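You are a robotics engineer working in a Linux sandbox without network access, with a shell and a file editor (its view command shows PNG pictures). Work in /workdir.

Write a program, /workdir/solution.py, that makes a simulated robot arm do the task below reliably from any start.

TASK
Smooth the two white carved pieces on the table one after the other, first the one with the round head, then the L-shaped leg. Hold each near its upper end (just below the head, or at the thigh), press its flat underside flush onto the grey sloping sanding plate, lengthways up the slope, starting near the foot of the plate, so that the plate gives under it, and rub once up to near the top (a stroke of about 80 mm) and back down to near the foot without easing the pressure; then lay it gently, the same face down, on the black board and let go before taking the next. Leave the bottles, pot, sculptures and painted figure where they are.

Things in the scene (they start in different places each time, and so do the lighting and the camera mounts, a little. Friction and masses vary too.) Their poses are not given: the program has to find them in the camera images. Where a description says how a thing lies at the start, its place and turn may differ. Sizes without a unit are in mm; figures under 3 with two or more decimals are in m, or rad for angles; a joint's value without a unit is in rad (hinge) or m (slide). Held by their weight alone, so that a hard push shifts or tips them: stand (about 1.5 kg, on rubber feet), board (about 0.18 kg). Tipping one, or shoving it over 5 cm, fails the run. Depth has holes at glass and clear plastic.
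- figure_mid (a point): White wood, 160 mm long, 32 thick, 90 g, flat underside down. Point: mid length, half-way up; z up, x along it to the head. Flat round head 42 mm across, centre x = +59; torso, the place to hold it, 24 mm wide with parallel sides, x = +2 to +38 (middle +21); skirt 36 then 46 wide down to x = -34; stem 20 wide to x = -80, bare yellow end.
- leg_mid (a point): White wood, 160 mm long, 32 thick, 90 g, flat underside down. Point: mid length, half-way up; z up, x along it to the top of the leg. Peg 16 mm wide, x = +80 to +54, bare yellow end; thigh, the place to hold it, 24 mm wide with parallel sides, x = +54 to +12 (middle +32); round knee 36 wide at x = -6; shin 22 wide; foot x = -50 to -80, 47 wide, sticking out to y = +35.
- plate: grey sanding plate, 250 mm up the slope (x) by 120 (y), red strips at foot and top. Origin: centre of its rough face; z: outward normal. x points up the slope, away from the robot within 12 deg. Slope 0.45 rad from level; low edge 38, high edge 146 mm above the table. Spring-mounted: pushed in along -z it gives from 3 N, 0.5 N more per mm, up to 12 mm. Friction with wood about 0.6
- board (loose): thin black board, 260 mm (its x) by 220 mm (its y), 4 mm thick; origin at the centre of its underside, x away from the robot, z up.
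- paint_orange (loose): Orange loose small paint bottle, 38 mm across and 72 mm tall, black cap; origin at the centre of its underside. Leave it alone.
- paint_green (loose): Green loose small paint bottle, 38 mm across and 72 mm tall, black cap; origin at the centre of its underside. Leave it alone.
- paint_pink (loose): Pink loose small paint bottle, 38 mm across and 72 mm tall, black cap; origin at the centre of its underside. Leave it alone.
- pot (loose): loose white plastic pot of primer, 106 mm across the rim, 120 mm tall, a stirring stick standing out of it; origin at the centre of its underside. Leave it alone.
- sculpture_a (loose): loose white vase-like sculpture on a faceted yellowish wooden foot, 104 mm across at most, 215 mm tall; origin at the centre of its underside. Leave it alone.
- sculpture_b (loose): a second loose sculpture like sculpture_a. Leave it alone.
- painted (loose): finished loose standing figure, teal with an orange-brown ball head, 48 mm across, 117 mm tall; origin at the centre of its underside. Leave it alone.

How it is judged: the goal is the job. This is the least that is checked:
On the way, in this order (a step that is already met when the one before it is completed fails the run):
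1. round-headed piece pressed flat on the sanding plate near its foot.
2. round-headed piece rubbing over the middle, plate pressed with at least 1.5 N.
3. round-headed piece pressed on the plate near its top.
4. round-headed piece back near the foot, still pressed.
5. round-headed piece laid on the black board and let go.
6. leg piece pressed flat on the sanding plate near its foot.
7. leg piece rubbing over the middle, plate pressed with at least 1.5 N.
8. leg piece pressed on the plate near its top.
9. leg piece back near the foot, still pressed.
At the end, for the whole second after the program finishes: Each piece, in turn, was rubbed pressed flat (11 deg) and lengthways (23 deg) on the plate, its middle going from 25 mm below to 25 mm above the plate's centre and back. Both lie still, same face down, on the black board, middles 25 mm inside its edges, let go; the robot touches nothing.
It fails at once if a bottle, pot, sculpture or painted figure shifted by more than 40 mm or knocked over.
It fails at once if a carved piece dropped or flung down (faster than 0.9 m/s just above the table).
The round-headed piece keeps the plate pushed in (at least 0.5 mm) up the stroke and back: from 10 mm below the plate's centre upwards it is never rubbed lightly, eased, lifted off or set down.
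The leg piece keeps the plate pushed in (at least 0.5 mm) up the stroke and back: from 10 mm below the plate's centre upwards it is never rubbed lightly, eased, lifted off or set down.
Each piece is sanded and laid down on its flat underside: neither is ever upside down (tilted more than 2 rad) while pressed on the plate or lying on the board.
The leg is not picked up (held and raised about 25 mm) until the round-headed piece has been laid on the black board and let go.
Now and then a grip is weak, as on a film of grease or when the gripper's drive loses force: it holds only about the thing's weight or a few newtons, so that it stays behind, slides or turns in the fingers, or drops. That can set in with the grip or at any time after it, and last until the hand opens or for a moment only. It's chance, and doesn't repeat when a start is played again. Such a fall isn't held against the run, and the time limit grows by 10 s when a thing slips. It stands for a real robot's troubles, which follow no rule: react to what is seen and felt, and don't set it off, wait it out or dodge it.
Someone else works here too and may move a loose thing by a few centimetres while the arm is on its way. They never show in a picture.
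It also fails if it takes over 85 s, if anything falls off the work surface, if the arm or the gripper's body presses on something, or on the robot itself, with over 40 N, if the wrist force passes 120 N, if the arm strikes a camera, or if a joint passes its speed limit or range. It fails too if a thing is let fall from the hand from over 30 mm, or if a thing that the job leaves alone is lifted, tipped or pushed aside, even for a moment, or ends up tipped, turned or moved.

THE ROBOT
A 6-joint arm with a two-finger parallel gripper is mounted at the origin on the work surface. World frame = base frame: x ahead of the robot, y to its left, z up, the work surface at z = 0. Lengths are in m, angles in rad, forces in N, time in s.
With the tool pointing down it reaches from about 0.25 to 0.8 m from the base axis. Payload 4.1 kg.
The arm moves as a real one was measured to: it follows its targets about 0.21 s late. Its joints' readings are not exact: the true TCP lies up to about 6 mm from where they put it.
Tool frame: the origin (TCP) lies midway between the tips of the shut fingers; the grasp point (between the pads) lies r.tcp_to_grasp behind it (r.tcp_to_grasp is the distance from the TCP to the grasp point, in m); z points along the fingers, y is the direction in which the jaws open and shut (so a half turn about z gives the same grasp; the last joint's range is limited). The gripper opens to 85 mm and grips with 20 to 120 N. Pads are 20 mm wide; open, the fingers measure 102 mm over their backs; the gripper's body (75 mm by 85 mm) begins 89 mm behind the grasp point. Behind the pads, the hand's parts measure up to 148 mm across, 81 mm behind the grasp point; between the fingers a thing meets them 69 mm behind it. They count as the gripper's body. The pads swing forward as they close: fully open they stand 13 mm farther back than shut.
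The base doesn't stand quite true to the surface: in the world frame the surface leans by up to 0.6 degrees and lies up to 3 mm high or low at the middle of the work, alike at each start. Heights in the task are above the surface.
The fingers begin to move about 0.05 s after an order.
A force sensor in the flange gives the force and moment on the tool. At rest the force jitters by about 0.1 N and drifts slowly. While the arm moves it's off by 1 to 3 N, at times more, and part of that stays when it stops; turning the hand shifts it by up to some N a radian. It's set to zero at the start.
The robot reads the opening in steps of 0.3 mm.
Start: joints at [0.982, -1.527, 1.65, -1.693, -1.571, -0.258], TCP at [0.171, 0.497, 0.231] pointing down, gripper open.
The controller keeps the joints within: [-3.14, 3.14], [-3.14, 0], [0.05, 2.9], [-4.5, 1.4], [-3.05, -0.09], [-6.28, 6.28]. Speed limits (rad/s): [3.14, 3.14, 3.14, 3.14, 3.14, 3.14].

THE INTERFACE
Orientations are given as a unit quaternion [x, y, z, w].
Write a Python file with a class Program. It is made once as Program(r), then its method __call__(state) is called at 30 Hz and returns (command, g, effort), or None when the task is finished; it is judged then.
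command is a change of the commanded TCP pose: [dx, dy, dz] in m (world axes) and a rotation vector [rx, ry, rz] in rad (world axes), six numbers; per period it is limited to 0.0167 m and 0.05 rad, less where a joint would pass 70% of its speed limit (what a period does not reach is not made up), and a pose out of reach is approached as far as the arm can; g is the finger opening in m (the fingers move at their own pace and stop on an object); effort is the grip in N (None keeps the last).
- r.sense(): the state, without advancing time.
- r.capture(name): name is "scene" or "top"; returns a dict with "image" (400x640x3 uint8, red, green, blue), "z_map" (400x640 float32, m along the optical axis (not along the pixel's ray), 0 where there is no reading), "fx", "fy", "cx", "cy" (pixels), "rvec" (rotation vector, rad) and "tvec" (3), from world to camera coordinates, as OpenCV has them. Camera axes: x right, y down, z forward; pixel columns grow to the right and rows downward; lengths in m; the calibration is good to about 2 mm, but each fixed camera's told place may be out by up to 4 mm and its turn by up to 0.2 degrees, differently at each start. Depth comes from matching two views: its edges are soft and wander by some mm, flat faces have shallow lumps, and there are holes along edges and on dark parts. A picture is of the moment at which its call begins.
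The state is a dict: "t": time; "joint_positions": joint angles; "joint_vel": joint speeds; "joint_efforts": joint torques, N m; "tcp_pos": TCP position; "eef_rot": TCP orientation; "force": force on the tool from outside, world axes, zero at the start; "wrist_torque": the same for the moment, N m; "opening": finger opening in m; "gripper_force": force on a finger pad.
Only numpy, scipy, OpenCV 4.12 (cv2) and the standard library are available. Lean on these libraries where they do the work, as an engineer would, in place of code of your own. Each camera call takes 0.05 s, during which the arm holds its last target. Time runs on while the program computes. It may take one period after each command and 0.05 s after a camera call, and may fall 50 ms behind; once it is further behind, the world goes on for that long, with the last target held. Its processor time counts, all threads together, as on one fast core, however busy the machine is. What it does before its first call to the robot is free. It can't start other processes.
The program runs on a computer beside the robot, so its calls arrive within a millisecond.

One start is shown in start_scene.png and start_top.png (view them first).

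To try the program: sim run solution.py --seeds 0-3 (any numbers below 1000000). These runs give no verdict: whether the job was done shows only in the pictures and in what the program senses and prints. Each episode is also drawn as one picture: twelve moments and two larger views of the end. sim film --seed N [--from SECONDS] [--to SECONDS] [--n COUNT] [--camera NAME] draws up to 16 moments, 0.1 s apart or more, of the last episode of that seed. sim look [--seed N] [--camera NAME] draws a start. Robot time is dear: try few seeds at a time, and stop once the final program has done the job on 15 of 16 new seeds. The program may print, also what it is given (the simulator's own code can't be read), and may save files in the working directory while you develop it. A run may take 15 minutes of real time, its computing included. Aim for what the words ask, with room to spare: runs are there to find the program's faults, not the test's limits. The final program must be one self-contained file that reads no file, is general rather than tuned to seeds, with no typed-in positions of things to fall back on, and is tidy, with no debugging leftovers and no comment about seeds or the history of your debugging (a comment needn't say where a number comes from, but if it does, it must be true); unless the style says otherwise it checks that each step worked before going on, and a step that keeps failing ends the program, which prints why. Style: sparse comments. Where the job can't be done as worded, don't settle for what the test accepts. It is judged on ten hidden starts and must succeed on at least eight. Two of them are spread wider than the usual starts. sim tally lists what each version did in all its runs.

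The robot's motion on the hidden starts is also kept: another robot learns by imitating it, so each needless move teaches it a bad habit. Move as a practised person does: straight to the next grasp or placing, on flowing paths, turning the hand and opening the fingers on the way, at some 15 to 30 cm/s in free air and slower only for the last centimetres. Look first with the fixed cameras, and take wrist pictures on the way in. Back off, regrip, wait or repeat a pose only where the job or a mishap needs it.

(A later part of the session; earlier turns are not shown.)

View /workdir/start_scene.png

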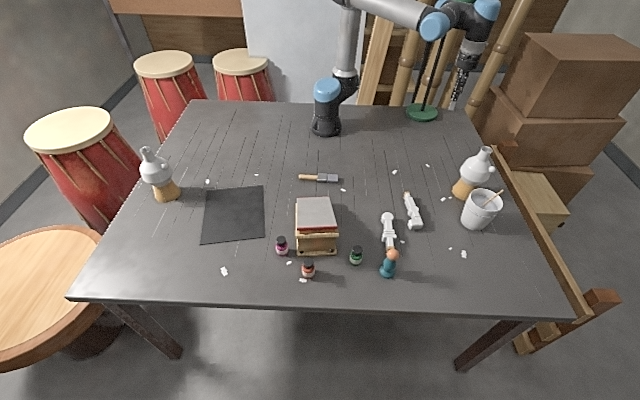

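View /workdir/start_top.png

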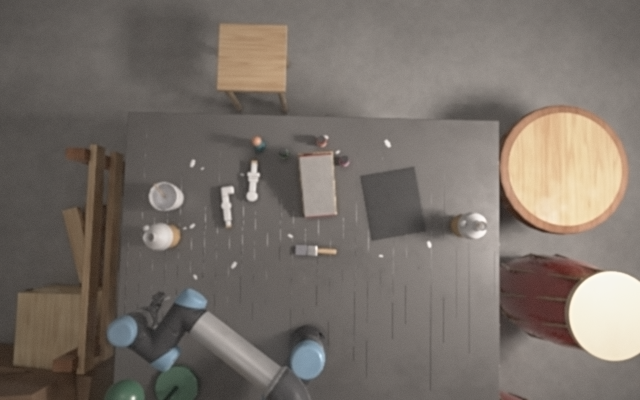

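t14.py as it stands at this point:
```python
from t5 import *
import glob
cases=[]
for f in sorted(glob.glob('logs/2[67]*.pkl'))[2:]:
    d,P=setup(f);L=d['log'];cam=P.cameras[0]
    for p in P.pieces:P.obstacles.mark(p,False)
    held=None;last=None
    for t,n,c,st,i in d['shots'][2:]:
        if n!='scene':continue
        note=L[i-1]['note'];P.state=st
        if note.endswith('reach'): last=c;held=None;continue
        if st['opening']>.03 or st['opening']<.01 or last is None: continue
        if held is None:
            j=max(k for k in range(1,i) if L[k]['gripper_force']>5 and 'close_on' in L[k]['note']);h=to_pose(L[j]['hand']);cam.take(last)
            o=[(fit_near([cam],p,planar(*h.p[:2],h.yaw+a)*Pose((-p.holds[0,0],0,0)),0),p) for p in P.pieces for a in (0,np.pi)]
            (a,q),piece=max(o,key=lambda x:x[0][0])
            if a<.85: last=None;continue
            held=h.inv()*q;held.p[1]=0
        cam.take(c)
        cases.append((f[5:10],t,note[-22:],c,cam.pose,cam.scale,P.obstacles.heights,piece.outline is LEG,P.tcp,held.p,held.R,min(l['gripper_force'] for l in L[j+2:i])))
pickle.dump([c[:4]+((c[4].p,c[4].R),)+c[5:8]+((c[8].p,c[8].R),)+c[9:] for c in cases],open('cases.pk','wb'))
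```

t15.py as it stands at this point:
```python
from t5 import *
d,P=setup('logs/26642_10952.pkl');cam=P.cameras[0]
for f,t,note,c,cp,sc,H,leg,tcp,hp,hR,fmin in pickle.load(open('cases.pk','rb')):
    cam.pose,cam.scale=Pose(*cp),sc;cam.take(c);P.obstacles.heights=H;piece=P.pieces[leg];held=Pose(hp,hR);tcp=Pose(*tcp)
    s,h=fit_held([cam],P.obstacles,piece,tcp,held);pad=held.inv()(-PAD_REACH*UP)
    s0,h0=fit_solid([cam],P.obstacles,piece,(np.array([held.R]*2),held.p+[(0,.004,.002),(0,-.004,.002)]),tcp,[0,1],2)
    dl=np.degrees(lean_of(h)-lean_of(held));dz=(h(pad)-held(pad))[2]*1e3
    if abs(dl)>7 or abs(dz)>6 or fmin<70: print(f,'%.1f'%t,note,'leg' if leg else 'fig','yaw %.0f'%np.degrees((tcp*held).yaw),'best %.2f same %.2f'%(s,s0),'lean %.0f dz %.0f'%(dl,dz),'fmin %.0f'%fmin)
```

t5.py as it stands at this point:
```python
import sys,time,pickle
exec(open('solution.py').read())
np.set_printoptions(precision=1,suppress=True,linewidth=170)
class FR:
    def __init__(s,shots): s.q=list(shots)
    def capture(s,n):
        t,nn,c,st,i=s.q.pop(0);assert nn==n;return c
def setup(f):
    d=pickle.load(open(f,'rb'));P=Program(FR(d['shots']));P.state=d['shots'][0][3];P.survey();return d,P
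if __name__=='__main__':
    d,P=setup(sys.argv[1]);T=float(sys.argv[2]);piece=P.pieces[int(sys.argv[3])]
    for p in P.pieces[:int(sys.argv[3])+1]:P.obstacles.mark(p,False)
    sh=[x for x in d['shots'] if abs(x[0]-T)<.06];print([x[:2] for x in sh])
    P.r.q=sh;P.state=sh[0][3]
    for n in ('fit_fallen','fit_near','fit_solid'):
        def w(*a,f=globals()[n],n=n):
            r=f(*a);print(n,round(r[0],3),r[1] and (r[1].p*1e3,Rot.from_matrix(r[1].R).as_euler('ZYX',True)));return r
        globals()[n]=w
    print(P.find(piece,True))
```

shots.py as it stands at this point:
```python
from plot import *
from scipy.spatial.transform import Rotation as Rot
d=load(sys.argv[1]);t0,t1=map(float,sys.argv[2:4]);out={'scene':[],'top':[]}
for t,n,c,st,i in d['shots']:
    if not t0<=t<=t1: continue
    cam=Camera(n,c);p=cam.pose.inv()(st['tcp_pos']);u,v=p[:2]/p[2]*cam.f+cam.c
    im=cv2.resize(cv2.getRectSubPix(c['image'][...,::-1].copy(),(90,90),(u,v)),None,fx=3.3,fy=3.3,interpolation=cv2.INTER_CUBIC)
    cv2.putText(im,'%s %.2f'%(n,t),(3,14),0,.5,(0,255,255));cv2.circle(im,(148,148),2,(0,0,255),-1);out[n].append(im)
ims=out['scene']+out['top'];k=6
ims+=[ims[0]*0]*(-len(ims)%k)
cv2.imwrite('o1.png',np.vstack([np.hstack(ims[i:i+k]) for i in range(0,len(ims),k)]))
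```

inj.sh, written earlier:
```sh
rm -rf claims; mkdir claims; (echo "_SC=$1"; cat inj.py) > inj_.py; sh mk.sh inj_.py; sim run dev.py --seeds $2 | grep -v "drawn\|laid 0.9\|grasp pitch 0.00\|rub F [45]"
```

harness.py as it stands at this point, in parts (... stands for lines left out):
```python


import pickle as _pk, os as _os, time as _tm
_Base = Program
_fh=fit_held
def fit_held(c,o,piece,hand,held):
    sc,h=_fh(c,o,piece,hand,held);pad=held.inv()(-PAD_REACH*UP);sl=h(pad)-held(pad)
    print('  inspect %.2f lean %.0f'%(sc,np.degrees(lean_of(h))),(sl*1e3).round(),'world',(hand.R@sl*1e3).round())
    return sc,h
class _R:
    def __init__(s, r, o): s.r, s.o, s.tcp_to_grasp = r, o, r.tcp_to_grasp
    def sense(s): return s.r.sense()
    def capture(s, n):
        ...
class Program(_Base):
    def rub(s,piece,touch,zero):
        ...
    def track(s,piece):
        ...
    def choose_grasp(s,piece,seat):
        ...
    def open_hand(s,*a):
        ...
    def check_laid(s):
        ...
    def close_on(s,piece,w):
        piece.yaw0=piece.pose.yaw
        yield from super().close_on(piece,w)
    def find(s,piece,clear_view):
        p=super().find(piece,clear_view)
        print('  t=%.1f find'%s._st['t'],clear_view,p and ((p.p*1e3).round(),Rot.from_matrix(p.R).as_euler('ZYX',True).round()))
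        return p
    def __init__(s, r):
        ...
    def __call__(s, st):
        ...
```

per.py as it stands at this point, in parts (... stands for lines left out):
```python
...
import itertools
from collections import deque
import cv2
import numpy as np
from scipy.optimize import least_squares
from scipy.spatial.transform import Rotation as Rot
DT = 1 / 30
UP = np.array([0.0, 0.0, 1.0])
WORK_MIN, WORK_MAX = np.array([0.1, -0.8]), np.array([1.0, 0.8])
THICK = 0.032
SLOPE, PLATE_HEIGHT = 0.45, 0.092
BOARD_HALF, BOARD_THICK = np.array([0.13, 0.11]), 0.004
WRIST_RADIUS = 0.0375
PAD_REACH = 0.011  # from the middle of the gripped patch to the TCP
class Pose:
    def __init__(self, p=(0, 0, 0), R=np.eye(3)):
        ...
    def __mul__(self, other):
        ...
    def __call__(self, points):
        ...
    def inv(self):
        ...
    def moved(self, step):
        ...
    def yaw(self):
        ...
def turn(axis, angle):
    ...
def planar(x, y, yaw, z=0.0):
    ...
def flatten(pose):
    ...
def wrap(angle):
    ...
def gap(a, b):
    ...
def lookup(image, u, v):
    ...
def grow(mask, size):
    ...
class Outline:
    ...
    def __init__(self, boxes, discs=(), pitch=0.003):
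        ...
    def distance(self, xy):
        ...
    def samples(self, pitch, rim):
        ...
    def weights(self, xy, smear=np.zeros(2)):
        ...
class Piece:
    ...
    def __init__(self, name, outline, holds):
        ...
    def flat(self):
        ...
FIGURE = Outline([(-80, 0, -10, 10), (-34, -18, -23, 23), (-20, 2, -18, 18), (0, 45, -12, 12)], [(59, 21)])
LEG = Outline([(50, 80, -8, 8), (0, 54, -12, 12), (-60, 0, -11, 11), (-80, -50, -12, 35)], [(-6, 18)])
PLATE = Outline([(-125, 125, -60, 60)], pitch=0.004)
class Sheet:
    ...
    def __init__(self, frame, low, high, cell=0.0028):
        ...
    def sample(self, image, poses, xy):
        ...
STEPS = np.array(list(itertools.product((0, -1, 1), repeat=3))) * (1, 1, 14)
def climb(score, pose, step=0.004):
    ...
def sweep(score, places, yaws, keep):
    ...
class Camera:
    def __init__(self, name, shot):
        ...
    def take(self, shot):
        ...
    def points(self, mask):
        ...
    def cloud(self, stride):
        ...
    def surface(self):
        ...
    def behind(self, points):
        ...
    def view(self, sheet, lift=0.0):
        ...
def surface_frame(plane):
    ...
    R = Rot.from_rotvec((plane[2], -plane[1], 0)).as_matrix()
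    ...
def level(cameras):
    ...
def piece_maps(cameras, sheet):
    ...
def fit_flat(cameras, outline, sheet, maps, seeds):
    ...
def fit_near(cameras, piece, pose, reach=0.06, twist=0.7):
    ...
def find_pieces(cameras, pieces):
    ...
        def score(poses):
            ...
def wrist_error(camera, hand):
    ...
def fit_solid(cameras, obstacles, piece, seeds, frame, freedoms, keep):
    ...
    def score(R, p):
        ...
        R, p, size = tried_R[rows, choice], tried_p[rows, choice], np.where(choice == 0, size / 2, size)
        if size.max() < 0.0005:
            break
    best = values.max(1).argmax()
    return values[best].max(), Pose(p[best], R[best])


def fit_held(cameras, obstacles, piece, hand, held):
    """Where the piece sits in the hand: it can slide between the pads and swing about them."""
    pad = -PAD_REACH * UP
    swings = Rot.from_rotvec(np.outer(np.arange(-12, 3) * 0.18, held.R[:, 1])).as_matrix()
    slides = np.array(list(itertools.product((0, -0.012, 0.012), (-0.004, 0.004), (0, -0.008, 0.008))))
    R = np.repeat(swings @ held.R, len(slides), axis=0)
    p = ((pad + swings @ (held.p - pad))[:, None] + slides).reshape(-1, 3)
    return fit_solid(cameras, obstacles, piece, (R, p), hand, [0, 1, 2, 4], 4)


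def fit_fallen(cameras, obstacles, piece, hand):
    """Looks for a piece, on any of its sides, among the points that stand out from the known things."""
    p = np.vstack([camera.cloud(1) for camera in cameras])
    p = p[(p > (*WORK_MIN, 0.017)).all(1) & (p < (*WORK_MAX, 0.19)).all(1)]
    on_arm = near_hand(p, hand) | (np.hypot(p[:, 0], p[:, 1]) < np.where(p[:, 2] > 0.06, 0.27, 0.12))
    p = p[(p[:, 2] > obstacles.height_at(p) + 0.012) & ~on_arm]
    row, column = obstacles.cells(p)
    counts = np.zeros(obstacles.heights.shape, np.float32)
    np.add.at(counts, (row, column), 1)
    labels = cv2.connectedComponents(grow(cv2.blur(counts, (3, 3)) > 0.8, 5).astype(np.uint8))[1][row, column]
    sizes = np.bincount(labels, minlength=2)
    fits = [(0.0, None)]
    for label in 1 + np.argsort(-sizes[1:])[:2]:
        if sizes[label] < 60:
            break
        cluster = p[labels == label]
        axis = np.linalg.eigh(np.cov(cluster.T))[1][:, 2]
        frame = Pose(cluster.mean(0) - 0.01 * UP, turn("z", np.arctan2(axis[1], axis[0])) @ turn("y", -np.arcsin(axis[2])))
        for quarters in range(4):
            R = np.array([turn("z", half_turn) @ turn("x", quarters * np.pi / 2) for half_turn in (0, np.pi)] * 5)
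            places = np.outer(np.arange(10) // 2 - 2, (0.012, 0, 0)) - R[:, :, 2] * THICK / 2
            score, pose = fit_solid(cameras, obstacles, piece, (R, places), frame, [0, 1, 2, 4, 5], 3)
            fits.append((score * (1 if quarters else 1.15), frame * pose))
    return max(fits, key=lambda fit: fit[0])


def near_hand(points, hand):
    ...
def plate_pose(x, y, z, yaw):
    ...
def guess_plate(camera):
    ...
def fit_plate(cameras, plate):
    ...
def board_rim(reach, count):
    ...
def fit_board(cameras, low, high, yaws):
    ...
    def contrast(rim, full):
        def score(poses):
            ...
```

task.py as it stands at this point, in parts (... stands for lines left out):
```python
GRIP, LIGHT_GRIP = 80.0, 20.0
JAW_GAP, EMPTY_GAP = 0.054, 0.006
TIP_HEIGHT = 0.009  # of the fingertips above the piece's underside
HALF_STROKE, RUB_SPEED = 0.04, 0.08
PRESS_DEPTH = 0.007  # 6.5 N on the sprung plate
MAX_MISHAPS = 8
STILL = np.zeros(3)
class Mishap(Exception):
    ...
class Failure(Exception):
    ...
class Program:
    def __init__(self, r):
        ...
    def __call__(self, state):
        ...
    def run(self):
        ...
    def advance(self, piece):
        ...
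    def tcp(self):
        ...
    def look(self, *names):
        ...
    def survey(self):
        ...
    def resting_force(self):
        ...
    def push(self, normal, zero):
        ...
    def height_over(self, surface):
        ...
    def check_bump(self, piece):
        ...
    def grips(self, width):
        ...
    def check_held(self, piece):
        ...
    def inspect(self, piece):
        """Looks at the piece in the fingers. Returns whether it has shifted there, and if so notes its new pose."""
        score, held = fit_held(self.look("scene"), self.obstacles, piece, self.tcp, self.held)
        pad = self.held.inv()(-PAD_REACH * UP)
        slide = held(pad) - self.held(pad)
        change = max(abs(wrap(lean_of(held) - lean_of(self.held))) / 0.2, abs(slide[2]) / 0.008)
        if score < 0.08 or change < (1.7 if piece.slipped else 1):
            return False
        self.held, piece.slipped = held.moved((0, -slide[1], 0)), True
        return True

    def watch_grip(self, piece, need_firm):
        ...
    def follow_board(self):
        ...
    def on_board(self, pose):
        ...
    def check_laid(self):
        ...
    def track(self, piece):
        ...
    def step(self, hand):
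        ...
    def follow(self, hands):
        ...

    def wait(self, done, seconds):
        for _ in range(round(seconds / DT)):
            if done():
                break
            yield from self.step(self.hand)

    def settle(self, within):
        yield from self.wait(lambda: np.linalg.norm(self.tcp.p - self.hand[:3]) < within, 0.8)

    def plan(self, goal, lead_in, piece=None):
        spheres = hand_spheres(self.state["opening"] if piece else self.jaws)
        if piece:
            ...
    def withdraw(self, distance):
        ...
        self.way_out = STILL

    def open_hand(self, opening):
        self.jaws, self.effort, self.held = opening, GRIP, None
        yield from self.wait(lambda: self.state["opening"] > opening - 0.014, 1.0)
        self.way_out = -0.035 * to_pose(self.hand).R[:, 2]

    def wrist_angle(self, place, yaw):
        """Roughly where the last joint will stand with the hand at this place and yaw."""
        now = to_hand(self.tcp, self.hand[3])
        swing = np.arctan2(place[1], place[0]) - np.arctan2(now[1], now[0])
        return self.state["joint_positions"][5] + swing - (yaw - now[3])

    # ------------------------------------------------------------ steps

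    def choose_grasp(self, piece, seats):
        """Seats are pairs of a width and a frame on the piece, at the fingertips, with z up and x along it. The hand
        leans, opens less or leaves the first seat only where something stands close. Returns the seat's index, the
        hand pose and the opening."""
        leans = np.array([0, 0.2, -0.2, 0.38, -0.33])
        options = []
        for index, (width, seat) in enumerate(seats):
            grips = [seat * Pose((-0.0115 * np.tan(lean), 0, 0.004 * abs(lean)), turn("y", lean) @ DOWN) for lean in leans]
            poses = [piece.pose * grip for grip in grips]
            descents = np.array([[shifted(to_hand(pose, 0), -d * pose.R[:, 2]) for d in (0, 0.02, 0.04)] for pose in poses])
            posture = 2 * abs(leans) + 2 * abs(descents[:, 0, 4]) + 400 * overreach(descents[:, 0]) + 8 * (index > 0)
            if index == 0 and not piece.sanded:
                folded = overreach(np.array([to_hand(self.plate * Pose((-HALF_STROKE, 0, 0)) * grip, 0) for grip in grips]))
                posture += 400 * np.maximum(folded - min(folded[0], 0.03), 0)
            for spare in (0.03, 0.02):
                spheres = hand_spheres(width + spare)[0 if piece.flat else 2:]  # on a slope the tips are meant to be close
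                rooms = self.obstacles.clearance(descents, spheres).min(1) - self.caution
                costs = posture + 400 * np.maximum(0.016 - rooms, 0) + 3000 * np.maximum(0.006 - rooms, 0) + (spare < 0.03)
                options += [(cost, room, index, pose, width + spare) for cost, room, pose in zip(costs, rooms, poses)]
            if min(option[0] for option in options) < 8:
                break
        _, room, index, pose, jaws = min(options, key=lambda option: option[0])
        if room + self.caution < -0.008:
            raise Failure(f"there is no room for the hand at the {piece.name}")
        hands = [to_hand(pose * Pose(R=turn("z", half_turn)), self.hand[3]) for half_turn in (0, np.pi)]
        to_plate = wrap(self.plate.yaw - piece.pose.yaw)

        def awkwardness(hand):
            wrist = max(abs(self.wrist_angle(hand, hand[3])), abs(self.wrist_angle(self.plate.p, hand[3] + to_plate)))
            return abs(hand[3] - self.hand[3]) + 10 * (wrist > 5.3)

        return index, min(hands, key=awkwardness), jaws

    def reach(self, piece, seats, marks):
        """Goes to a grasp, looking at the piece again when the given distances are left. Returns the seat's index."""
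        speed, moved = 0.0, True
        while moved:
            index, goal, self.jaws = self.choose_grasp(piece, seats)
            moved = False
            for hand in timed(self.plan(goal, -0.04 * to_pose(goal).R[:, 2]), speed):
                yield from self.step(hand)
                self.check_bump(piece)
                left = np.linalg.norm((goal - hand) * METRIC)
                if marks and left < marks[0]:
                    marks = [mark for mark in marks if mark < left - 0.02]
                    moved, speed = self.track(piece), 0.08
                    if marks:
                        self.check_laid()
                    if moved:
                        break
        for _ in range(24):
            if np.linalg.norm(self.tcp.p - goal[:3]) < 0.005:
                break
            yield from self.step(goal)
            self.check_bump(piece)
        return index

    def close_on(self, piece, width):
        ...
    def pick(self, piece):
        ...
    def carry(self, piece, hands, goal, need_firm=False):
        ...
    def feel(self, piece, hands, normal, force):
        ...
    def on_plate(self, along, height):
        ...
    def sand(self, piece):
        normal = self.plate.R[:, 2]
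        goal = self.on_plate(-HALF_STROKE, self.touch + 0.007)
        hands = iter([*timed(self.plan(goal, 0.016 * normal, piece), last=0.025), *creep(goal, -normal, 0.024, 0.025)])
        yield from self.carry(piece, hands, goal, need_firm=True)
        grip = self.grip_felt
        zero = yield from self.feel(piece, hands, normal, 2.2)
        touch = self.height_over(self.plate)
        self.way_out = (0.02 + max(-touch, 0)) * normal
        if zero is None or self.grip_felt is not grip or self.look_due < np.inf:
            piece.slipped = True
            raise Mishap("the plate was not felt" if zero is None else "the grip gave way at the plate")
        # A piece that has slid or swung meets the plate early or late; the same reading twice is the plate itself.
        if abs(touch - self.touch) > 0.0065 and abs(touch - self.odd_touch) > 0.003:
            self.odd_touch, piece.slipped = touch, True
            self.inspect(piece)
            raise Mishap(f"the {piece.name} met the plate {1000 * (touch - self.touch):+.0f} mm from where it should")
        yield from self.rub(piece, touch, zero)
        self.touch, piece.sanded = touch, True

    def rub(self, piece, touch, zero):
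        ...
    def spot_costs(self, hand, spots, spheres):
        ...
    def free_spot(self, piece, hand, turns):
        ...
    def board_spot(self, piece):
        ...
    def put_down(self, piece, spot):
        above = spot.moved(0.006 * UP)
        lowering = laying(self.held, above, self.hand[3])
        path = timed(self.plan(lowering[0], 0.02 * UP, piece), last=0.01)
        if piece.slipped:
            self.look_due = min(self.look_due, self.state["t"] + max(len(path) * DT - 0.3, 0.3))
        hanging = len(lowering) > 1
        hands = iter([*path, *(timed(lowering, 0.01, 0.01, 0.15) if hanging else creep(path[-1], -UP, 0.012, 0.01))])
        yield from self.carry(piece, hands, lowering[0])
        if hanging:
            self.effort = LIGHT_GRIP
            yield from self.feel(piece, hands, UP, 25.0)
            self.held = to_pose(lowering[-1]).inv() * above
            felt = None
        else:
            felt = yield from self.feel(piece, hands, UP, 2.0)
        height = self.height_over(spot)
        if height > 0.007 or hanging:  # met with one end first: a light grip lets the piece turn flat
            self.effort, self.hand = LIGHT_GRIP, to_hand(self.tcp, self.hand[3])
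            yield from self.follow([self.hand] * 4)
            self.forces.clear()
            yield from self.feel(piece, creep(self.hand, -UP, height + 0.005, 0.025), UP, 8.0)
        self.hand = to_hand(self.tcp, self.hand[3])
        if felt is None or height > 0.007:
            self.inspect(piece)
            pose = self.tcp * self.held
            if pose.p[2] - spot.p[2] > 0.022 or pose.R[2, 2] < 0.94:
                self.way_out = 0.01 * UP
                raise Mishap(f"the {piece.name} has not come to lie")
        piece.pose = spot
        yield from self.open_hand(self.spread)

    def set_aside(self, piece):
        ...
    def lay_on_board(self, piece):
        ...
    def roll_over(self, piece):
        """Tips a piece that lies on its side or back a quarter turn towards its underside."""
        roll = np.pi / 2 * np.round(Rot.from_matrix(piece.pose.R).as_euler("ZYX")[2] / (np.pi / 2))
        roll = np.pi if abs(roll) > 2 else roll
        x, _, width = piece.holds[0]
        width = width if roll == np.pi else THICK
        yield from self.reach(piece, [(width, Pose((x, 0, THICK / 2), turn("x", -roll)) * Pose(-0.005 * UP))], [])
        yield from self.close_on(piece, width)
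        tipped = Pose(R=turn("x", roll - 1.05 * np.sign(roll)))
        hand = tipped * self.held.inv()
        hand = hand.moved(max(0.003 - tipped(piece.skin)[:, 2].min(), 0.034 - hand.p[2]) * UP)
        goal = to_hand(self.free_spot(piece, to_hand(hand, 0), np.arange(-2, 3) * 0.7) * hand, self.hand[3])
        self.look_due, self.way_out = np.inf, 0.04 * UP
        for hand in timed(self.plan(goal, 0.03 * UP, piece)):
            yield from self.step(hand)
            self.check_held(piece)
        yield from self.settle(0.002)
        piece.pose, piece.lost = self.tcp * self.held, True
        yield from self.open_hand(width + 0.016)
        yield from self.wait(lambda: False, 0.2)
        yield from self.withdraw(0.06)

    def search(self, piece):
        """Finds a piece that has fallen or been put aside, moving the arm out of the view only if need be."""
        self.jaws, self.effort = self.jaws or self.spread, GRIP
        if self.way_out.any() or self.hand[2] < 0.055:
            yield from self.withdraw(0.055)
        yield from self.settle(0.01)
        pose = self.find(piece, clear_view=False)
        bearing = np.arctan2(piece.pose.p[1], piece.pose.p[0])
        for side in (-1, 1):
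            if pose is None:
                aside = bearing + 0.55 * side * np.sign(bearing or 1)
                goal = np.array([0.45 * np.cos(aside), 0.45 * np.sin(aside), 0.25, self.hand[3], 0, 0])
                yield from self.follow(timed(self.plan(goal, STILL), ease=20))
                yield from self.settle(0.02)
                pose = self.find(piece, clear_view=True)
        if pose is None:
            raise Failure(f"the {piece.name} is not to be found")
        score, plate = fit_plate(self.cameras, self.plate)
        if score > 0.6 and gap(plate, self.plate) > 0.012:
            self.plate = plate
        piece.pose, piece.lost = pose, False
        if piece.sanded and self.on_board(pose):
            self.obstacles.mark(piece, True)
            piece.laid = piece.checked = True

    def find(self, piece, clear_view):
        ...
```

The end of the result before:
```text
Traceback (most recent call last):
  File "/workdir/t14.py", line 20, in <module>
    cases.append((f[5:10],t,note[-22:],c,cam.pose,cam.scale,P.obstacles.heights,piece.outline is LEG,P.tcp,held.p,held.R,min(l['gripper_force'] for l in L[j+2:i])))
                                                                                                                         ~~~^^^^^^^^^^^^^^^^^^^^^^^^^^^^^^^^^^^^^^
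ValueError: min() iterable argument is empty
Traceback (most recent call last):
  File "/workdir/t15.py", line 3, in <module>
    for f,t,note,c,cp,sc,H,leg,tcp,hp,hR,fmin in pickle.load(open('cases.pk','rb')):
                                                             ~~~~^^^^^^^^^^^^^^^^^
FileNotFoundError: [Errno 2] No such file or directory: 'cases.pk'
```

```bash
cd /workdir; sed -i 's/L\[j+2:i\]/L[j:i+1]/' t14.py; python3 t14.py;python3 t15.py
```

```text
26643 17.3 advance/sand/carry leg yaw 31 best 0.24 same 0.25 lean -6 dz 6 fmin 80
26654 3.7 advance/sand/carry fig yaw -135 best 0.29 same 0.19 lean -4 dz 2 fmin 8
26725 15.9 advance/sand/carry leg yaw -26 best 0.17 same 0.16 lean 10 dz 1 fmin 80
26728 4.8 advance/sand/carry fig yaw -41 best 0.26 same 0.24 lean 7 dz -1 fmin 80
26736 17.6 advance/sand/carry leg yaw 45 best 0.39 same 0.10 lean -6 dz 3 fmin 8
26736 19.1 advance/sand/feel leg yaw -2 best 0.29 same 0.18 lean -5 dz 2 fmin 8
26736 20.3 t_aside/put_down/carry leg yaw -2 best 0.26 same 0.22 lean -4 dz 3 fmin 8
26736 20.7 t_aside/put_down/carry leg yaw -2 best 0.20 same 0.19 lean 2 dz 1 fmin 8
26736 21.2 t_aside/put_down/carry leg yaw -2 best 0.27 same 0.25 lean 3 dz 3 fmin 8
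26736 21.6 et_aside/put_down/feel leg yaw -2 best 0.27 same 0.25 lean 2 dz 3 fmin 8
26772 9.3 advance/sand/rub/rub fig yaw -12 best 0.18 same 0.15 lean 11 dz -5 fmin 80
26958 4.5 advance/sand/carry fig yaw -27 best 0.26 same 0.25 lean 0 dz 1 fmin 19
26958 4.7 advance/sand/carry fig yaw -27 best 0.27 same 0.25 lean -1 dz 1 fmin 19
26958 5.3 advance/sand/carry fig yaw -15 best 0.32 same 0.28 lean -1 dz 2 fmin 8
26961 24.5 advance/sand/rub/rub leg yaw -7 best 0.21 same 0.17 lean 1 dz -1 fmin 14
26961 24.6 n_board/put_down/carry leg yaw -7 best 0.21 same 0.18 lean -1 dz -2 fmin 14
26963 18.4 advance/sand/carry leg yaw -84 best 0.13 same -0.49 lean -65 dz -20 fmin 0
26967 5.6 t_aside/put_down/carry fig yaw -34 best 0.08 same -0.19 lean 13 dz -13 fmin 0
26967 5.9 nce/search/settle/wait fig yaw -34 best 0.07 same -0.15 lean 1 dz -7 fmin 0
27194 4.5 advance/sand/carry fig yaw -152 best 0.33 same 0.30 lean 3 dz 6 fmin 79
27194 17.8 advance/sand/carry leg yaw -8 best 0.20 same 0.22 lean -4 dz 7 fmin 80
27194 18.2 t_aside/put_down/carry leg yaw -6 best 0.26 same 0.11 lean -21 dz 8 fmin 0
27194 20.1 et_aside/put_down/feel leg yaw -6 best 0.13 same -0.09 lean -47 dz -13 fmin 0
27194 23.6 advance/sand/carry leg yaw -9 best 0.21 same 0.19 lean 7 dz 0 fmin 80
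27199 4.9 advance/sand/carry fig yaw -44 best 0.21 same 0.22 lean -7 dz 8 fmin 5
27199 5.2 advance/sand/carry fig yaw -33 best -0.03 same -0.25 lean -100 dz 39 fmin 0
27199 20.0 advance/sand/carry leg yaw 67 best 0.28 same -0.19 lean 0 dz 13 fmin 5
27317 14.8 t_aside/put_down/carry fig yaw -7 best 0.25 same 0.16 lean -7 dz -1 fmin 0
27317 15.4 t_aside/put_down/carry fig yaw -7 best 0.26 same 0.18 lean -7 dz 1 fmin 0
27327 24.3 n_board/put_down/carry leg yaw 5 best 0.22 same -0.16 lean 8 dz -14 fmin 0
27327 24.3 n_board/put_down/carry leg yaw 5 best 0.13 same -0.14 lean -1 dz -45 fmin 0
27327 28.4 ose_on/close_on/follow leg yaw 0 best 0.30 same 0.30 lean 1 dz 3 fmin 0
27327 29.2 n_board/put_down/carry leg yaw 2 best 0.26 same 0.25 lean -2 dz 3 fmin 0
27327 24.5 n_board/put_down/carry leg yaw -3 best -0.06 same -0.11 lean -37 dz 7 fmin 0
27327 24.9 nce/search/settle/wait leg yaw -1 best -0.10 same -0.10 lean 10 dz -8 fmin 0
27334 10.4 n_board/put_down/carry fig yaw 0 best -0.24 same -0.35 lean -37 dz -9 fmin 0
27334 10.7 nce/search/settle/wait fig yaw 1 best 0.01 same -0.01 lean -46 dz -4 fmin 0
27334 28.7 advance/sand/carry leg yaw -154 best 0.34 same 0.23 lean 2 dz 8 fmin 79
27448 5.2 advance/sand/carry fig yaw 125 best 0.23 same 0.23 lean 1 dz 3 fmin 2
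27448 5.6 t_aside/put_down/carry fig yaw 111 best 0.26 same 0.26 lean 0 dz 2 fmin 2
27449 24.6 n_board/put_down/carry leg yaw -10 best -0.03 same -0.17 lean -38 dz -3 fmin 0
27449 24.6 n_board/put_down/carry leg yaw -10 best -0.03 same -0.12 lean 40 dz 4 fmin 0
27449 24.9 nce/search/settle/wait leg yaw -10 best -0.01 same 0.02 lean 15 dz -10 fmin 0
27457 17.2 advance/sand/carry leg yaw 14 best 0.17 same 0.15 lean -23 dz 14 fmin 80
27457 17.7 t_aside/put_down/carry leg yaw 12 best 0.17 same 0.14 lean -35 dz 12 fmin 8
27457 17.9 t_aside/put_down/carry leg yaw 12 best 0.16 same 0.15 lean 3 dz 0 fmin 8
27457 18.6 t_aside/put_down/carry leg yaw 12 best 0.13 same 0.13 lean 1 dz 0 fmin 8
27457 22.8 advance/sand/carry leg yaw 10 best 0.19 same 0.16 lean -31 dz 14 fmin 79
27469 5.0 advance/sand/carry fig yaw -132 best 0.31 same 0.31 lean -0 dz 1 fmin 7
```

```bash
cd /workdir; python3 - <<'E'
def sub(s,a,b):
    assert a in s,a
    return s.replace(a,b)
s=open('per.py').read()
a=s.index("def fit_held");b=s.index("def fit_fallen")
s=s[:a]+'''def fit_held(cameras, obstacles, piece, hand, held):
    """Where the piece sits in the hand: it can slide between the pads and swing about them. Returns None unless
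    that fits clearly better than the pose it was thought to have."""
    pad = -PAD_REACH * UP
    swings = Rot.from_rotvec(np.outer(np.arange(-12, 3) * 0.18, held.R[:, 1])).as_matrix()
    slides = np.array(list(itertools.product((0, -0.012, 0.012), (-0.004, 0.004), (0, -0.008, 0.008))))
    R = np.repeat(swings @ held.R, len(slides), axis=0)
    p = ((pad + swings @ (held.p - pad))[:, None] + slides).reshape(-1, 3)
    score, pose = fit_solid(cameras, obstacles, piece, (R, p), hand, [0, 1, 2, 4], 4)
    errors = np.array(list(itertools.product((0,), (-0.004, 0.004), (-0.002, 0.002, 0.005))))
    unmoved, _ = fit_solid(cameras, obstacles, piece, (np.array([held.R] * 6), held.p + errors), hand, [0, 1], 3)
    return pose if score > max(unmoved, 0) + 0.1 else None


'''+s[b:]
open('per.py','w').write(s)
s=open('task.py').read()
a=s.index("        score, held = fit_held");b=s.index("        self.held, piece.slipped = held.moved")
s=s[:a]+'''        held = fit_held(self.look("scene"), self.obstacles, piece, self.tcp, self.held)
        if held is None:
            return False
        pad = self.held.inv()(-PAD_REACH * UP)
        slide = held(pad) - self.held(pad)
        change = max(abs(wrap(lean_of(held) - lean_of(self.held))) / 0.08, abs(slide[2]) / 0.009)
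        if change < (2 if piece.slipped else 1):
            return False
'''+s[b:]
a=s.index("    def wrist_angle");b=s.index("    # ------------------------------------------------------------ steps")
s=s[:a]+'''    def unwound(self, hand):
        """The same pose, a whole turn further round if the last joint could not otherwise reach it."""
        now = to_hand(self.tcp, self.hand[3])
        swing = np.arctan2(hand[1], hand[0]) - np.arctan2(now[1], now[0])
        joint = self.state["joint_positions"][5] + swing - (hand[3] - now[3])
        return hand + 2 * np.pi * np.sign(joint) * (abs(joint) > 5.3) * np.eye(6)[3]

'''+s[b:]
a=s.index("        hands = [to_hand(pose * Pose(R=turn(\"z\", half_turn))");b=s.index("    def reach")
s=s[:a]+'''        hands = [self.unwound(to_hand(pose * Pose(R=turn("z", half_turn)), self.hand[3])) for half_turn in (0, np.pi)]

        def turning(hand):
            at_plate = self.unwound(np.r_[self.plate.p, hand[3] + wrap(self.plate.yaw - piece.pose.yaw), 0, 0])
            return abs(hand[3] - self.hand[3]) + abs(at_plate[3] - hand[3])

        return index, min(hands, key=turning), jaws

'''+s[b:]
s=sub(s,"goal = self.on_plate(-HALF_STROKE, self.touch + 0.007)","goal = self.unwound(self.on_plate(-HALF_STROKE, self.touch + 0.007))")
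s=sub(s,"        lowering = laying(self.held, above, self.hand[3])\n","        lowering = laying(self.held, above, self.hand[3])\n        lowering += self.unwound(lowering[-1]) - lowering[-1]\n")
s=sub(s,"""        goal = to_hand(self.free_spot(piece, to_hand(hand, 0), np.arange(-2, 3) * 0.7) * hand, self.hand[3])
""","""        spot = self.free_spot(piece, to_hand(hand, 0), np.arange(-2, 3) * 0.7)
        goal = self.unwound(to_hand(spot * hand, self.hand[3]))
""")
s=sub(s,"goal = np.array([0.45 * np.cos(aside), 0.45 * np.sin(aside), 0.25, self.hand[3], 0, 0])","goal = self.unwound(np.array([0.45 * np.cos(aside), 0.45 * np.sin(aside), 0.25, self.hand[3], 0, 0]))")
a=s.index("    def settle");b=s.index("    def plan")
s=s[:a]+'''    def settle(self, within, piece=None):
        """Waits for the lagging arm. Motion cut off at a joint's limit is not made up, so it is asked for again."""
        for period in range(48):
            if gap(self.tcp, to_pose(self.hand)) < within:
                return
            if period == 22:
                self.sent = self.table * self.tcp.moved(-self.trim)
            yield from self.step(self.hand)
            if piece:
                self.check_bump(piece)
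        raise Mishap("the arm did not get to where it was sent")

'''+s[b:]
s=sub(s,"""        for _ in range(24):
            if np.linalg.norm(self.tcp.p - goal[:3]) < 0.005:
                break
            yield from self.step(goal)
            self.check_bump(piece)
""","""        yield from self.settle(0.005, piece)
""")
s=sub(s,"self.settle(0.002)","self.settle(0.003)")
open('task.py','w').write(s)
s=open('harness.py').read()
s=sub(s,"sc,h=_fh(c,o,piece,hand,held);pad","h=_fh(c,o,piece,hand,held)\n    if h is None: return h\n    pad")
s=sub(s,"print('  inspect %.2f lean %.0f'%(sc,np.degrees(lean_of(h))),(sl*1e3).round(),'world',(hand.R@sl*1e3).round())\n    return sc,h","print('  inspect lean %.0f'%(np.degrees(lean_of(h))),(sl*1e3).round())\n    return h")
s=sub(s,"    def find(s,","""    def check_held(s,piece):
        r=super().check_held(piece)
        if r and s._st['t']>getattr(s,'_lf',0)+.5: s._lf=s._st['t'];print('  t=%.1f felt'%s._st['t'],s.grip_felt.round(4))
        return r
    def find(s,""")
open('harness.py','w').write(s)
E
sh inj.sh "[(0,'sand',1.0,.0242,7),(1,'sand',1.0,.0241,8),(0,'put_down',0.7,.0241,8),(1,'sand',1.0,.02405,999)]" 19-22
```

```text
seed 19: ran (31.67 s, 0.46 s of it while the program computed)
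  peaks (forces smoothed over 0.04 s; joint_speed as a share of its limit): {'wrist_N': 12.97, 'joint_speed': 0.54}
  printed:
    SCENARIO (1, 'sand', 1.0, 0.0241, 8)
      t=7.3 touch 1.4
      t=12.5 release at 5.8
      grasp 0 pitch 0.38 jaws 0.054 clear 0.021
      INJECT 18.1 [0.396 0.352 0.067]
      t=18.2 felt [2.11000e-02 5.39048e+01]
      inspect lean -146 [-0. -9.  8.]
    18.4 s: the leg shifted in the fingers.
    18.7 s: the leg slipped out of the fingers.
      t=18.9 find False (array([428., 301.,   0.]), array([135.,   0.,   0.]))
      t=24.5 touch 2.0
      t=29.5 release at 5.7
    Both pieces are sanded and lie on the board.
    log /workdir/logs/27596_24930.pkl
seed 20: ran (30.12 s, 0.46 s of it while the program computed)
  peaks (forces smoothed over 0.04 s; joint_speed as a share of its limit): {'wrist_N': 11.52, 'joint_speed': 0.56}; upsets: ['figure was moved 26 mm at 1.3 s']
  printed:
    SCENARIO (0, 'put_down', 0.7, 0.0241, 8)
      t=1.8 moved [-20.6  16.    0. ]
      t=3.4 felt [2.18000e-02 4.48808e+01]
    3.5 s: the grip gave way.
      INJECT 4.2 [0.427 0.373 0.016]
      t=4.3 felt [2.21000e-02 3.45315e+01]
      t=4.3 release at 5.5
      t=5.1 find False (array([451., 377.,   0.]), array([-159.,    0.,    0.]))
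      t=10.5 touch -0.3
      t=16.2 release at 3.8
      t=22.4 touch -1.5
      t=27.9 release at 3.7
    Both pieces are sanded and lie on the board.
    log /workdir/logs/27594_24932.pkl
seed 21: ran (31.04 s, 0.46 s of it while the program computed)
  peaks (forces smoothed over 0.04 s; joint_speed as a share of its limit): {'wrist_N': 10.5, 'joint_speed': 0.59}
  printed:
    SCENARIO (0, 'sand', 1.0, 0.0242, 7)
      INJECT 4.8 [0.548 0.266 0.071]
      t=4.8 felt [2.11000e-02 5.48525e+01]
      inspect lean -117 [14. -4.  8.]
    5.0 s: the round-headed piece shifted in the fingers.
    5.2 s: the round-headed piece slipped out of the fingers.
      t=5.4 find False (array([545., 212.,   0.]), array([115.,   0.,   0.]))
      t=10.5 touch 1.4
      t=16.1 release at 6.2
      t=23.3 touch 1.0
      t=28.9 release at 5.9
    Both pieces are sanded and lie on the board.
    log /workdir/logs/27591_24933.pkl
seed 22: ran (34.18 s, 0.47 s of it while the program computed)
  peaks (forces smoothed over 0.04 s; joint_speed as a share of its limit): {'wrist_N': 10.5, 'joint_speed': 0.41}
  printed:
    SCENARIO (1, 'sand', 1.0, 0.02405, 999)
      t=6.3 touch 1.3
      t=11.6 release at 5.7
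      INJECT 17.3 [0.501 0.321 0.073]
      t=17.4 felt [2.08000e-02 5.52577e+01]
      inspect lean -18 [ 3. -0.  3.]
    17.5 s: the leg shifted in the fingers.
      inspect lean -34 [ 1. -1.  7.]
    18.3 s: the leg shifted in the fingers.
      t=21.4 release at 0.3
      t=22.2 find False (array([515., 293.,   0.]), array([-66.,   0.,   0.]))
      t=27.0 touch 1.0
      t=32.0 release at 5.8
    Both pieces are sanded and lie on the board.
    log /workdir/logs/27595_24935.pkl
4 run
```

```bash
cd /workdir; sh inj.sh "[(0,'sand',1.3,.02403,14),(0,'rub',0.8,.0239,999),(1,'put_down',0.55,.045,14),(1,'rub',1.9,.0239,3)]" 23-26
```

```text
seed 23: ran (30.5 s, 0.53 s of it while the program computed)
  peaks (forces smoothed over 0.04 s; joint_speed as a share of its limit): {'wrist_N': 16.92, 'joint_speed': 0.31}; upsets: ['figure was moved 27 mm at 2.1 s']
  printed:
    SCENARIO (1, 'put_down', 0.55, 0.045, 14)
      t=2.6 moved [20.1 16.1 -0.8]
      t=6.5 touch -0.4
      t=11.9 release at 4.7
      t=18.8 touch 0.2
      INJECT 22.0 [ 0.606 -0.045  0.123]
      t=22.0 felt [2.11000e-02 5.41919e+01]
      inspect lean -30 [-20. -20.   4.]
    22.4 s: the leg shifted in the fingers.
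      t=22.6 felt [0.0436 0.    ]
    22.9 s: the leg slipped out of the fingers.
      t=23.1 find False (array([437., -40.,   0.]), array([-25.,   0.,   0.]))
      t=28.2 release at 5.4
    Both pieces are sanded and lie on the board.
    log /workdir/logs/27653_30751.pkl
seed 24: ran (29.52 s, 0.5 s of it while the program computed)
  peaks (forces smoothed over 0.04 s; joint_speed as a share of its limit): {'wrist_N': 19.15, 'joint_speed': 0.46}; upsets: ['figure was moved 35 mm at 1.8 s']
  printed:
    SCENARIO (0, 'sand', 1.3, 0.02403, 14)
      t=2.3 moved [-30.6 -15.7   1.2]
      t=3.9 felt [2.18000e-02 4.49154e+01]
      inspect lean -2 [ 3. -2.  6.]
    4.0 s: the grip gave way.
      t=4.4 felt [0.0146 0.    ]
    4.5 s: the round-headed piece slipped out of the fingers.
      t=5.1 find False (array([568., 281.,   0.]), array([119.,   0.,   0.]))
      grasp 0 pitch 0.00 jaws 0.044 clear 0.014
      INJECT 5.1 [0.567 0.328 0.076]
      t=9.9 touch 3.1
      t=15.3 release at 4.9
      t=22.1 touch 1.9
      t=27.3 release at 4.6
    Both pieces are sanded and lie on the board.
    log /workdir/logs/27657_30753.pkl
seed 25: ran (46.82 s, 0.78 s of it while the program computed)
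  peaks (forces smoothed over 0.04 s; joint_speed as a share of its limit): {'wrist_N': 12.78, 'joint_speed': 0.38}
  printed:
    SCENARIO (0, 'rub', 0.8, 0.0239, 999)
      t=3.4 felt [2.05000e-02 7.04651e+01]
    3.6 s: the grip gave way.
      t=4.1 felt [ 0.0234 10.4486]
      t=5.2 release at -3.5
      t=6.1 find False (array([407., 369.,   0.]), array([-40.,   0.,   0.]))
      t=10.4 touch 0.5
      INJECT 11.2 [ 0.639 -0.041  0.098]
      t=11.3 felt [2.14000e-02 5.30012e+01]
    12.1 s: the grip or the pressure gave way during the stroke.
      t=14.7 release at -2.2
      t=15.5 find False (array([ 575., -185.,    0.]), array([-3.,  0.,  0.]))
      t=18.9 touch 1.4
      t=19.2 felt [1.98000e-02 8.52992e+01]
    19.4 s: the grip or the pressure gave way during the stroke.
      t=21.9 release at -0.7
      t=22.7 find False (array([ 569., -185.,    0.]), array([-3.,  0.,  0.]))
      t=26.1 touch 1.3
      t=31.9 release at 5.1
      t=39.1 touch 1.9
      t=44.6 release at 4.9
    Both pieces are sanded and lie on the board.
    log /workdir/logs/27671_30752.pkl
seed 26: ran (40.59 s, 0.57 s of it while the program computed)
  peaks (forces smoothed over 0.04 s; joint_speed as a share of its limit): {'wrist_N': 11.01, 'joint_speed': 0.49}
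  printed:
    SCENARIO (1, 'rub', 1.9, 0.0239, 3)
      t=6.5 touch 2.2
      t=12.1 release at 5.4
      t=20.4 touch 1.8
      INJECT 22.3 [ 0.69  -0.051  0.12 ]
      t=22.4 felt [2.11000e-02 5.47347e+01]
    23.1 s: the grip or the pressure gave way during the stroke.
      t=25.4 release at 1.5
      t=26.2 find False None
      t=28.1 find True (array([ 584., -204.,    0.]), array([5., 0., 0.]))
      t=33.1 touch 0.9
      t=38.4 release at 4.6
    Both pieces are sanded and lie on the board.
    log /workdir/logs/27664_30754.pkl
4 run
```

```bash
cd /workdir; python3 t5.py logs/27664_30754.pkl 26.2 1; python3 plot.py logs/27671_30752.pkl 9 33 o2.png; python3 shots.py logs/27664_30754.pkl 24 29
```

View /workdir/o2.png

View /workdir/o1.png

```text
[(26.2167, 'scene'), (26.2167, 'top')]
fit_solid 0.18 (array([ 32.8,   3.6, -18.5]), array([2.1, 0.4, 0. ]))
fit_solid 0.147 (array([ 18.6, -11. ,  -0.6]), array([-178.6,   -2.5,   90. ]))
fit_solid 0.175 (array([31.1,  3.8, 13.5]), array([  -5. ,   -1.4, -179.9]))
fit_solid 0.193 (array([23.8, 20.1, -1.2]), array([-179.3,   -2.1,  -90. ]))
fit_solid 0.185 (array([ 15.1,  -0.9, -19.8]), array([177.1,   0. ,   0. ]))
fit_solid 0.141 (array([ 19.9, -16.2,  -5.7]), array([174.3,   1.4,  89.9]))
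fit_solid 0.14 (array([17.5,  0.1, 11. ]), array([ 178.6,   -1.4, -179.7]))
fit_solid 0.147 (array([21.2, 15.9, -5.6]), array([174.3,   2.1, -90.2]))
fit_fallen 0.213 (array([ 584.9, -203.2,   -0.1]), array([ 5.9,  1.2, -0.1]))
fit_near 0.122 (array([ 635.5, -198.2,    0. ]), array([7.9, 0. , 0. ]))
fit_near 0.672 (array([ 589.2, -202.1,    0. ]), array([-170.9,    0. ,    0. ]))
<__main__.Pose object at 0x7f2bd39248f0>
```

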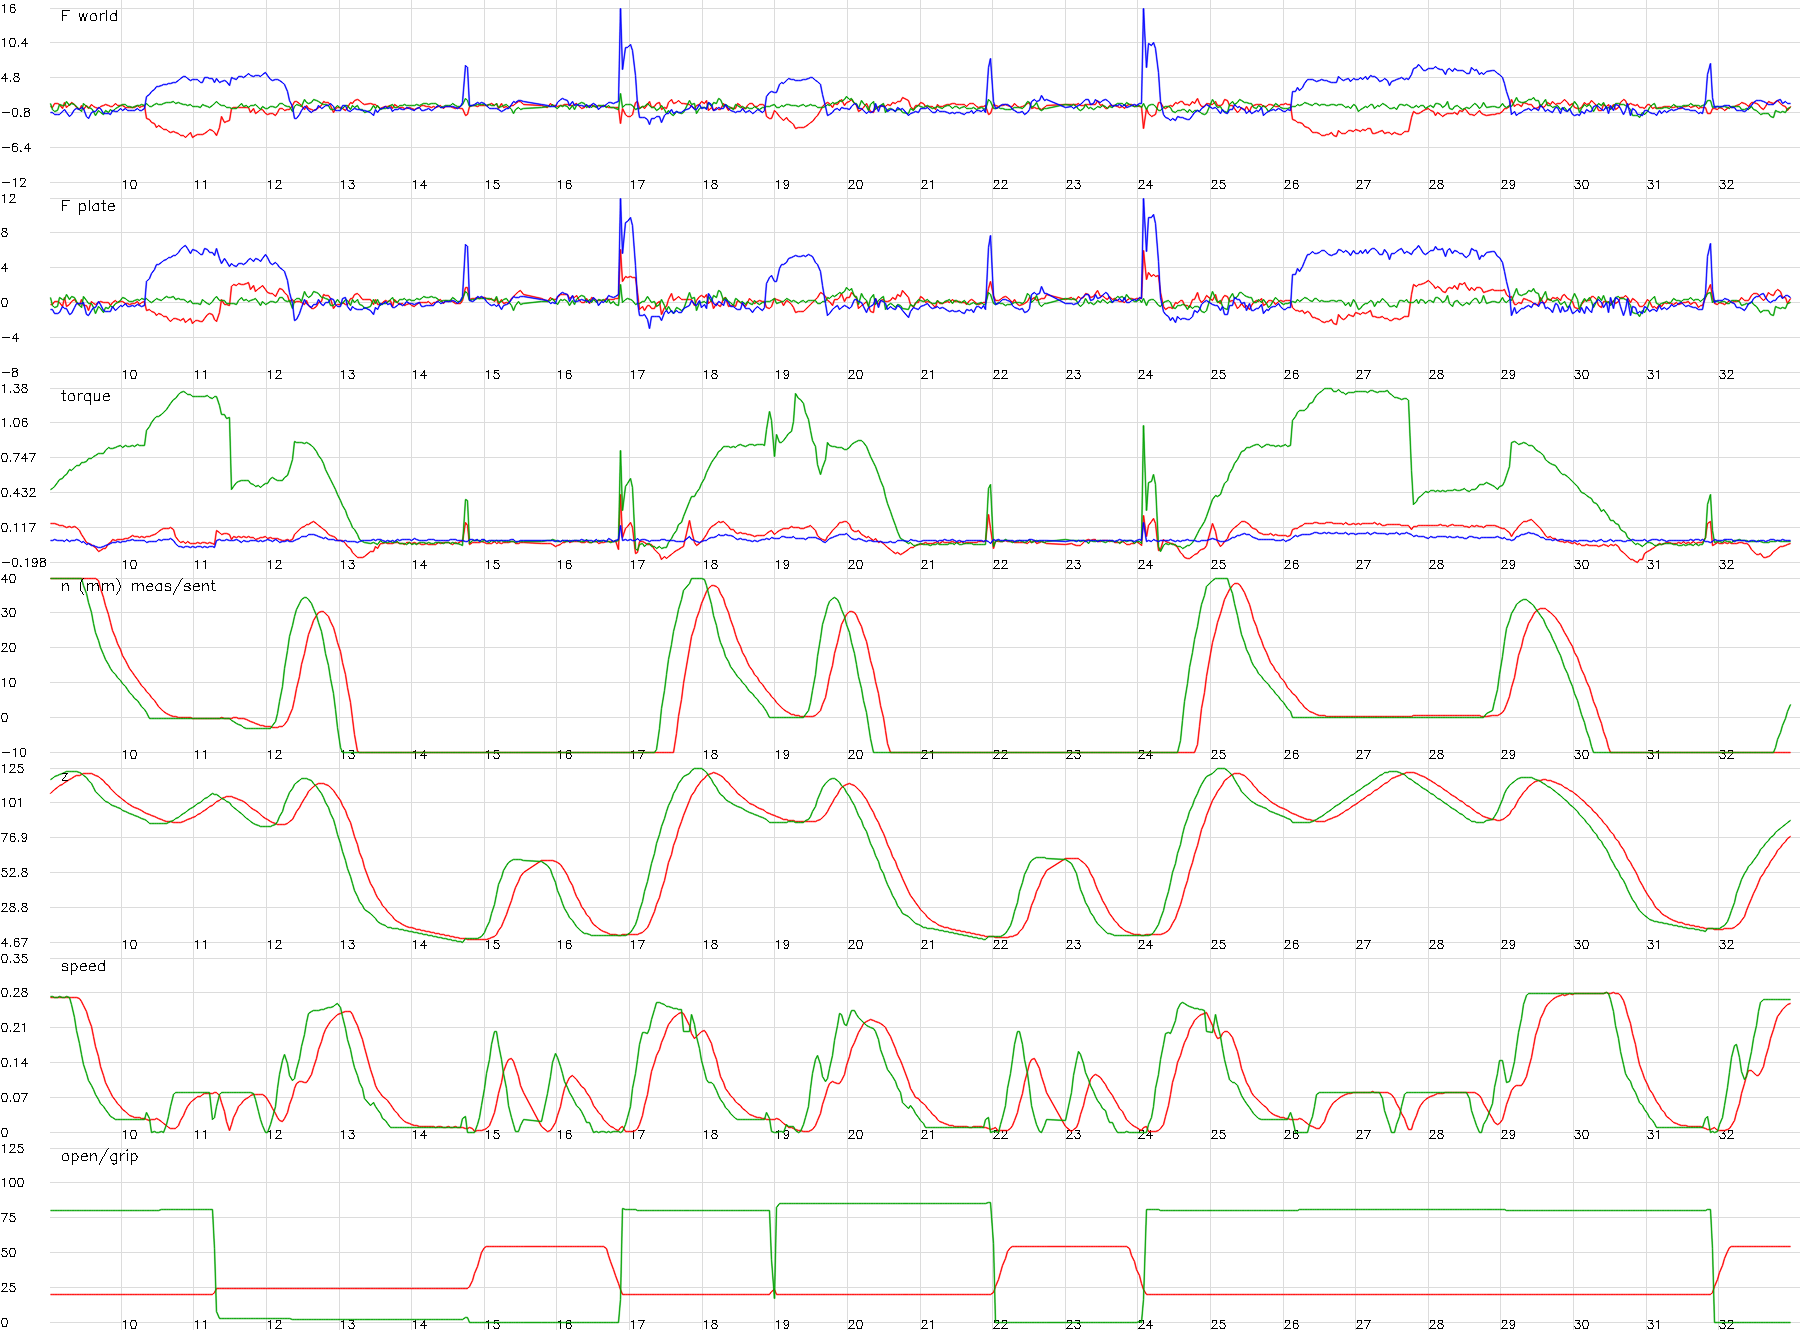

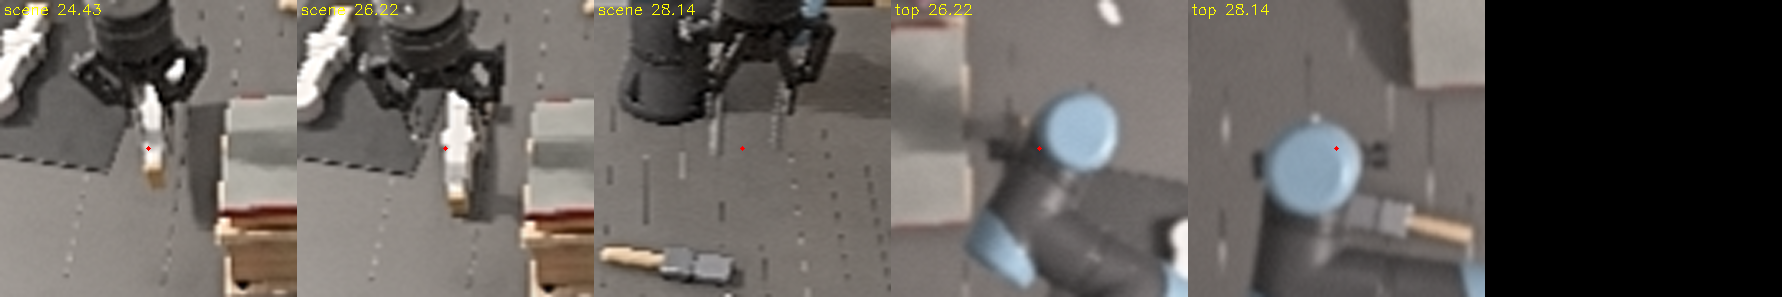

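```bash
cd /workdir; cat > t16.py <<'E'
from t5 import *
d,P=setup('logs/27664_30754.pkl')
for t,n,c,st,i in d['shots']:
    if abs(t-26.2)<.1:P.cameras[n=='top'].take(c)
pose=planar(.585,-.203,.1);sh=Sheet(pose,(-.17,-.14),(.17,.14));M=piece_maps(P.cameras,sh)
im=np.hstack([cv2.cvtColor(((m+1)*127).astype('u1'),8) for m in M]+[cv2.applyColorMap(np.clip(np.nan_to_num(c.view(sh,.024)[0])/.1*255,0,255).astype('u1'),cv2.COLORMAP_TURBO) for c in P.cameras])
e=abs(LEG.distance(sh.xy))<.0014;im[np.hstack([e]*4)]=(0,0,255)
cv2.imwrite('o1.png',cv2.resize(im,None,fx=3.5,fy=3.5,interpolation=0))
for cc in (P.cameras,P.cameras[:1]):
  for r in (0,.06):
    a,q=fit_near(cc,P.pieces[1],pose,r);print(a,flatten(q)*1e3)
E
python3 t16.py
```

View /workdir/o1.png

```text
0.10797378 [ 635.8 -198.4  142. ]
0.12214128 [ 635.7 -198.1  142. ]
0.81825835 [ 602.9 -200.7  114. ]
0.7695498 [ 612.7 -199.9  121. ]
```

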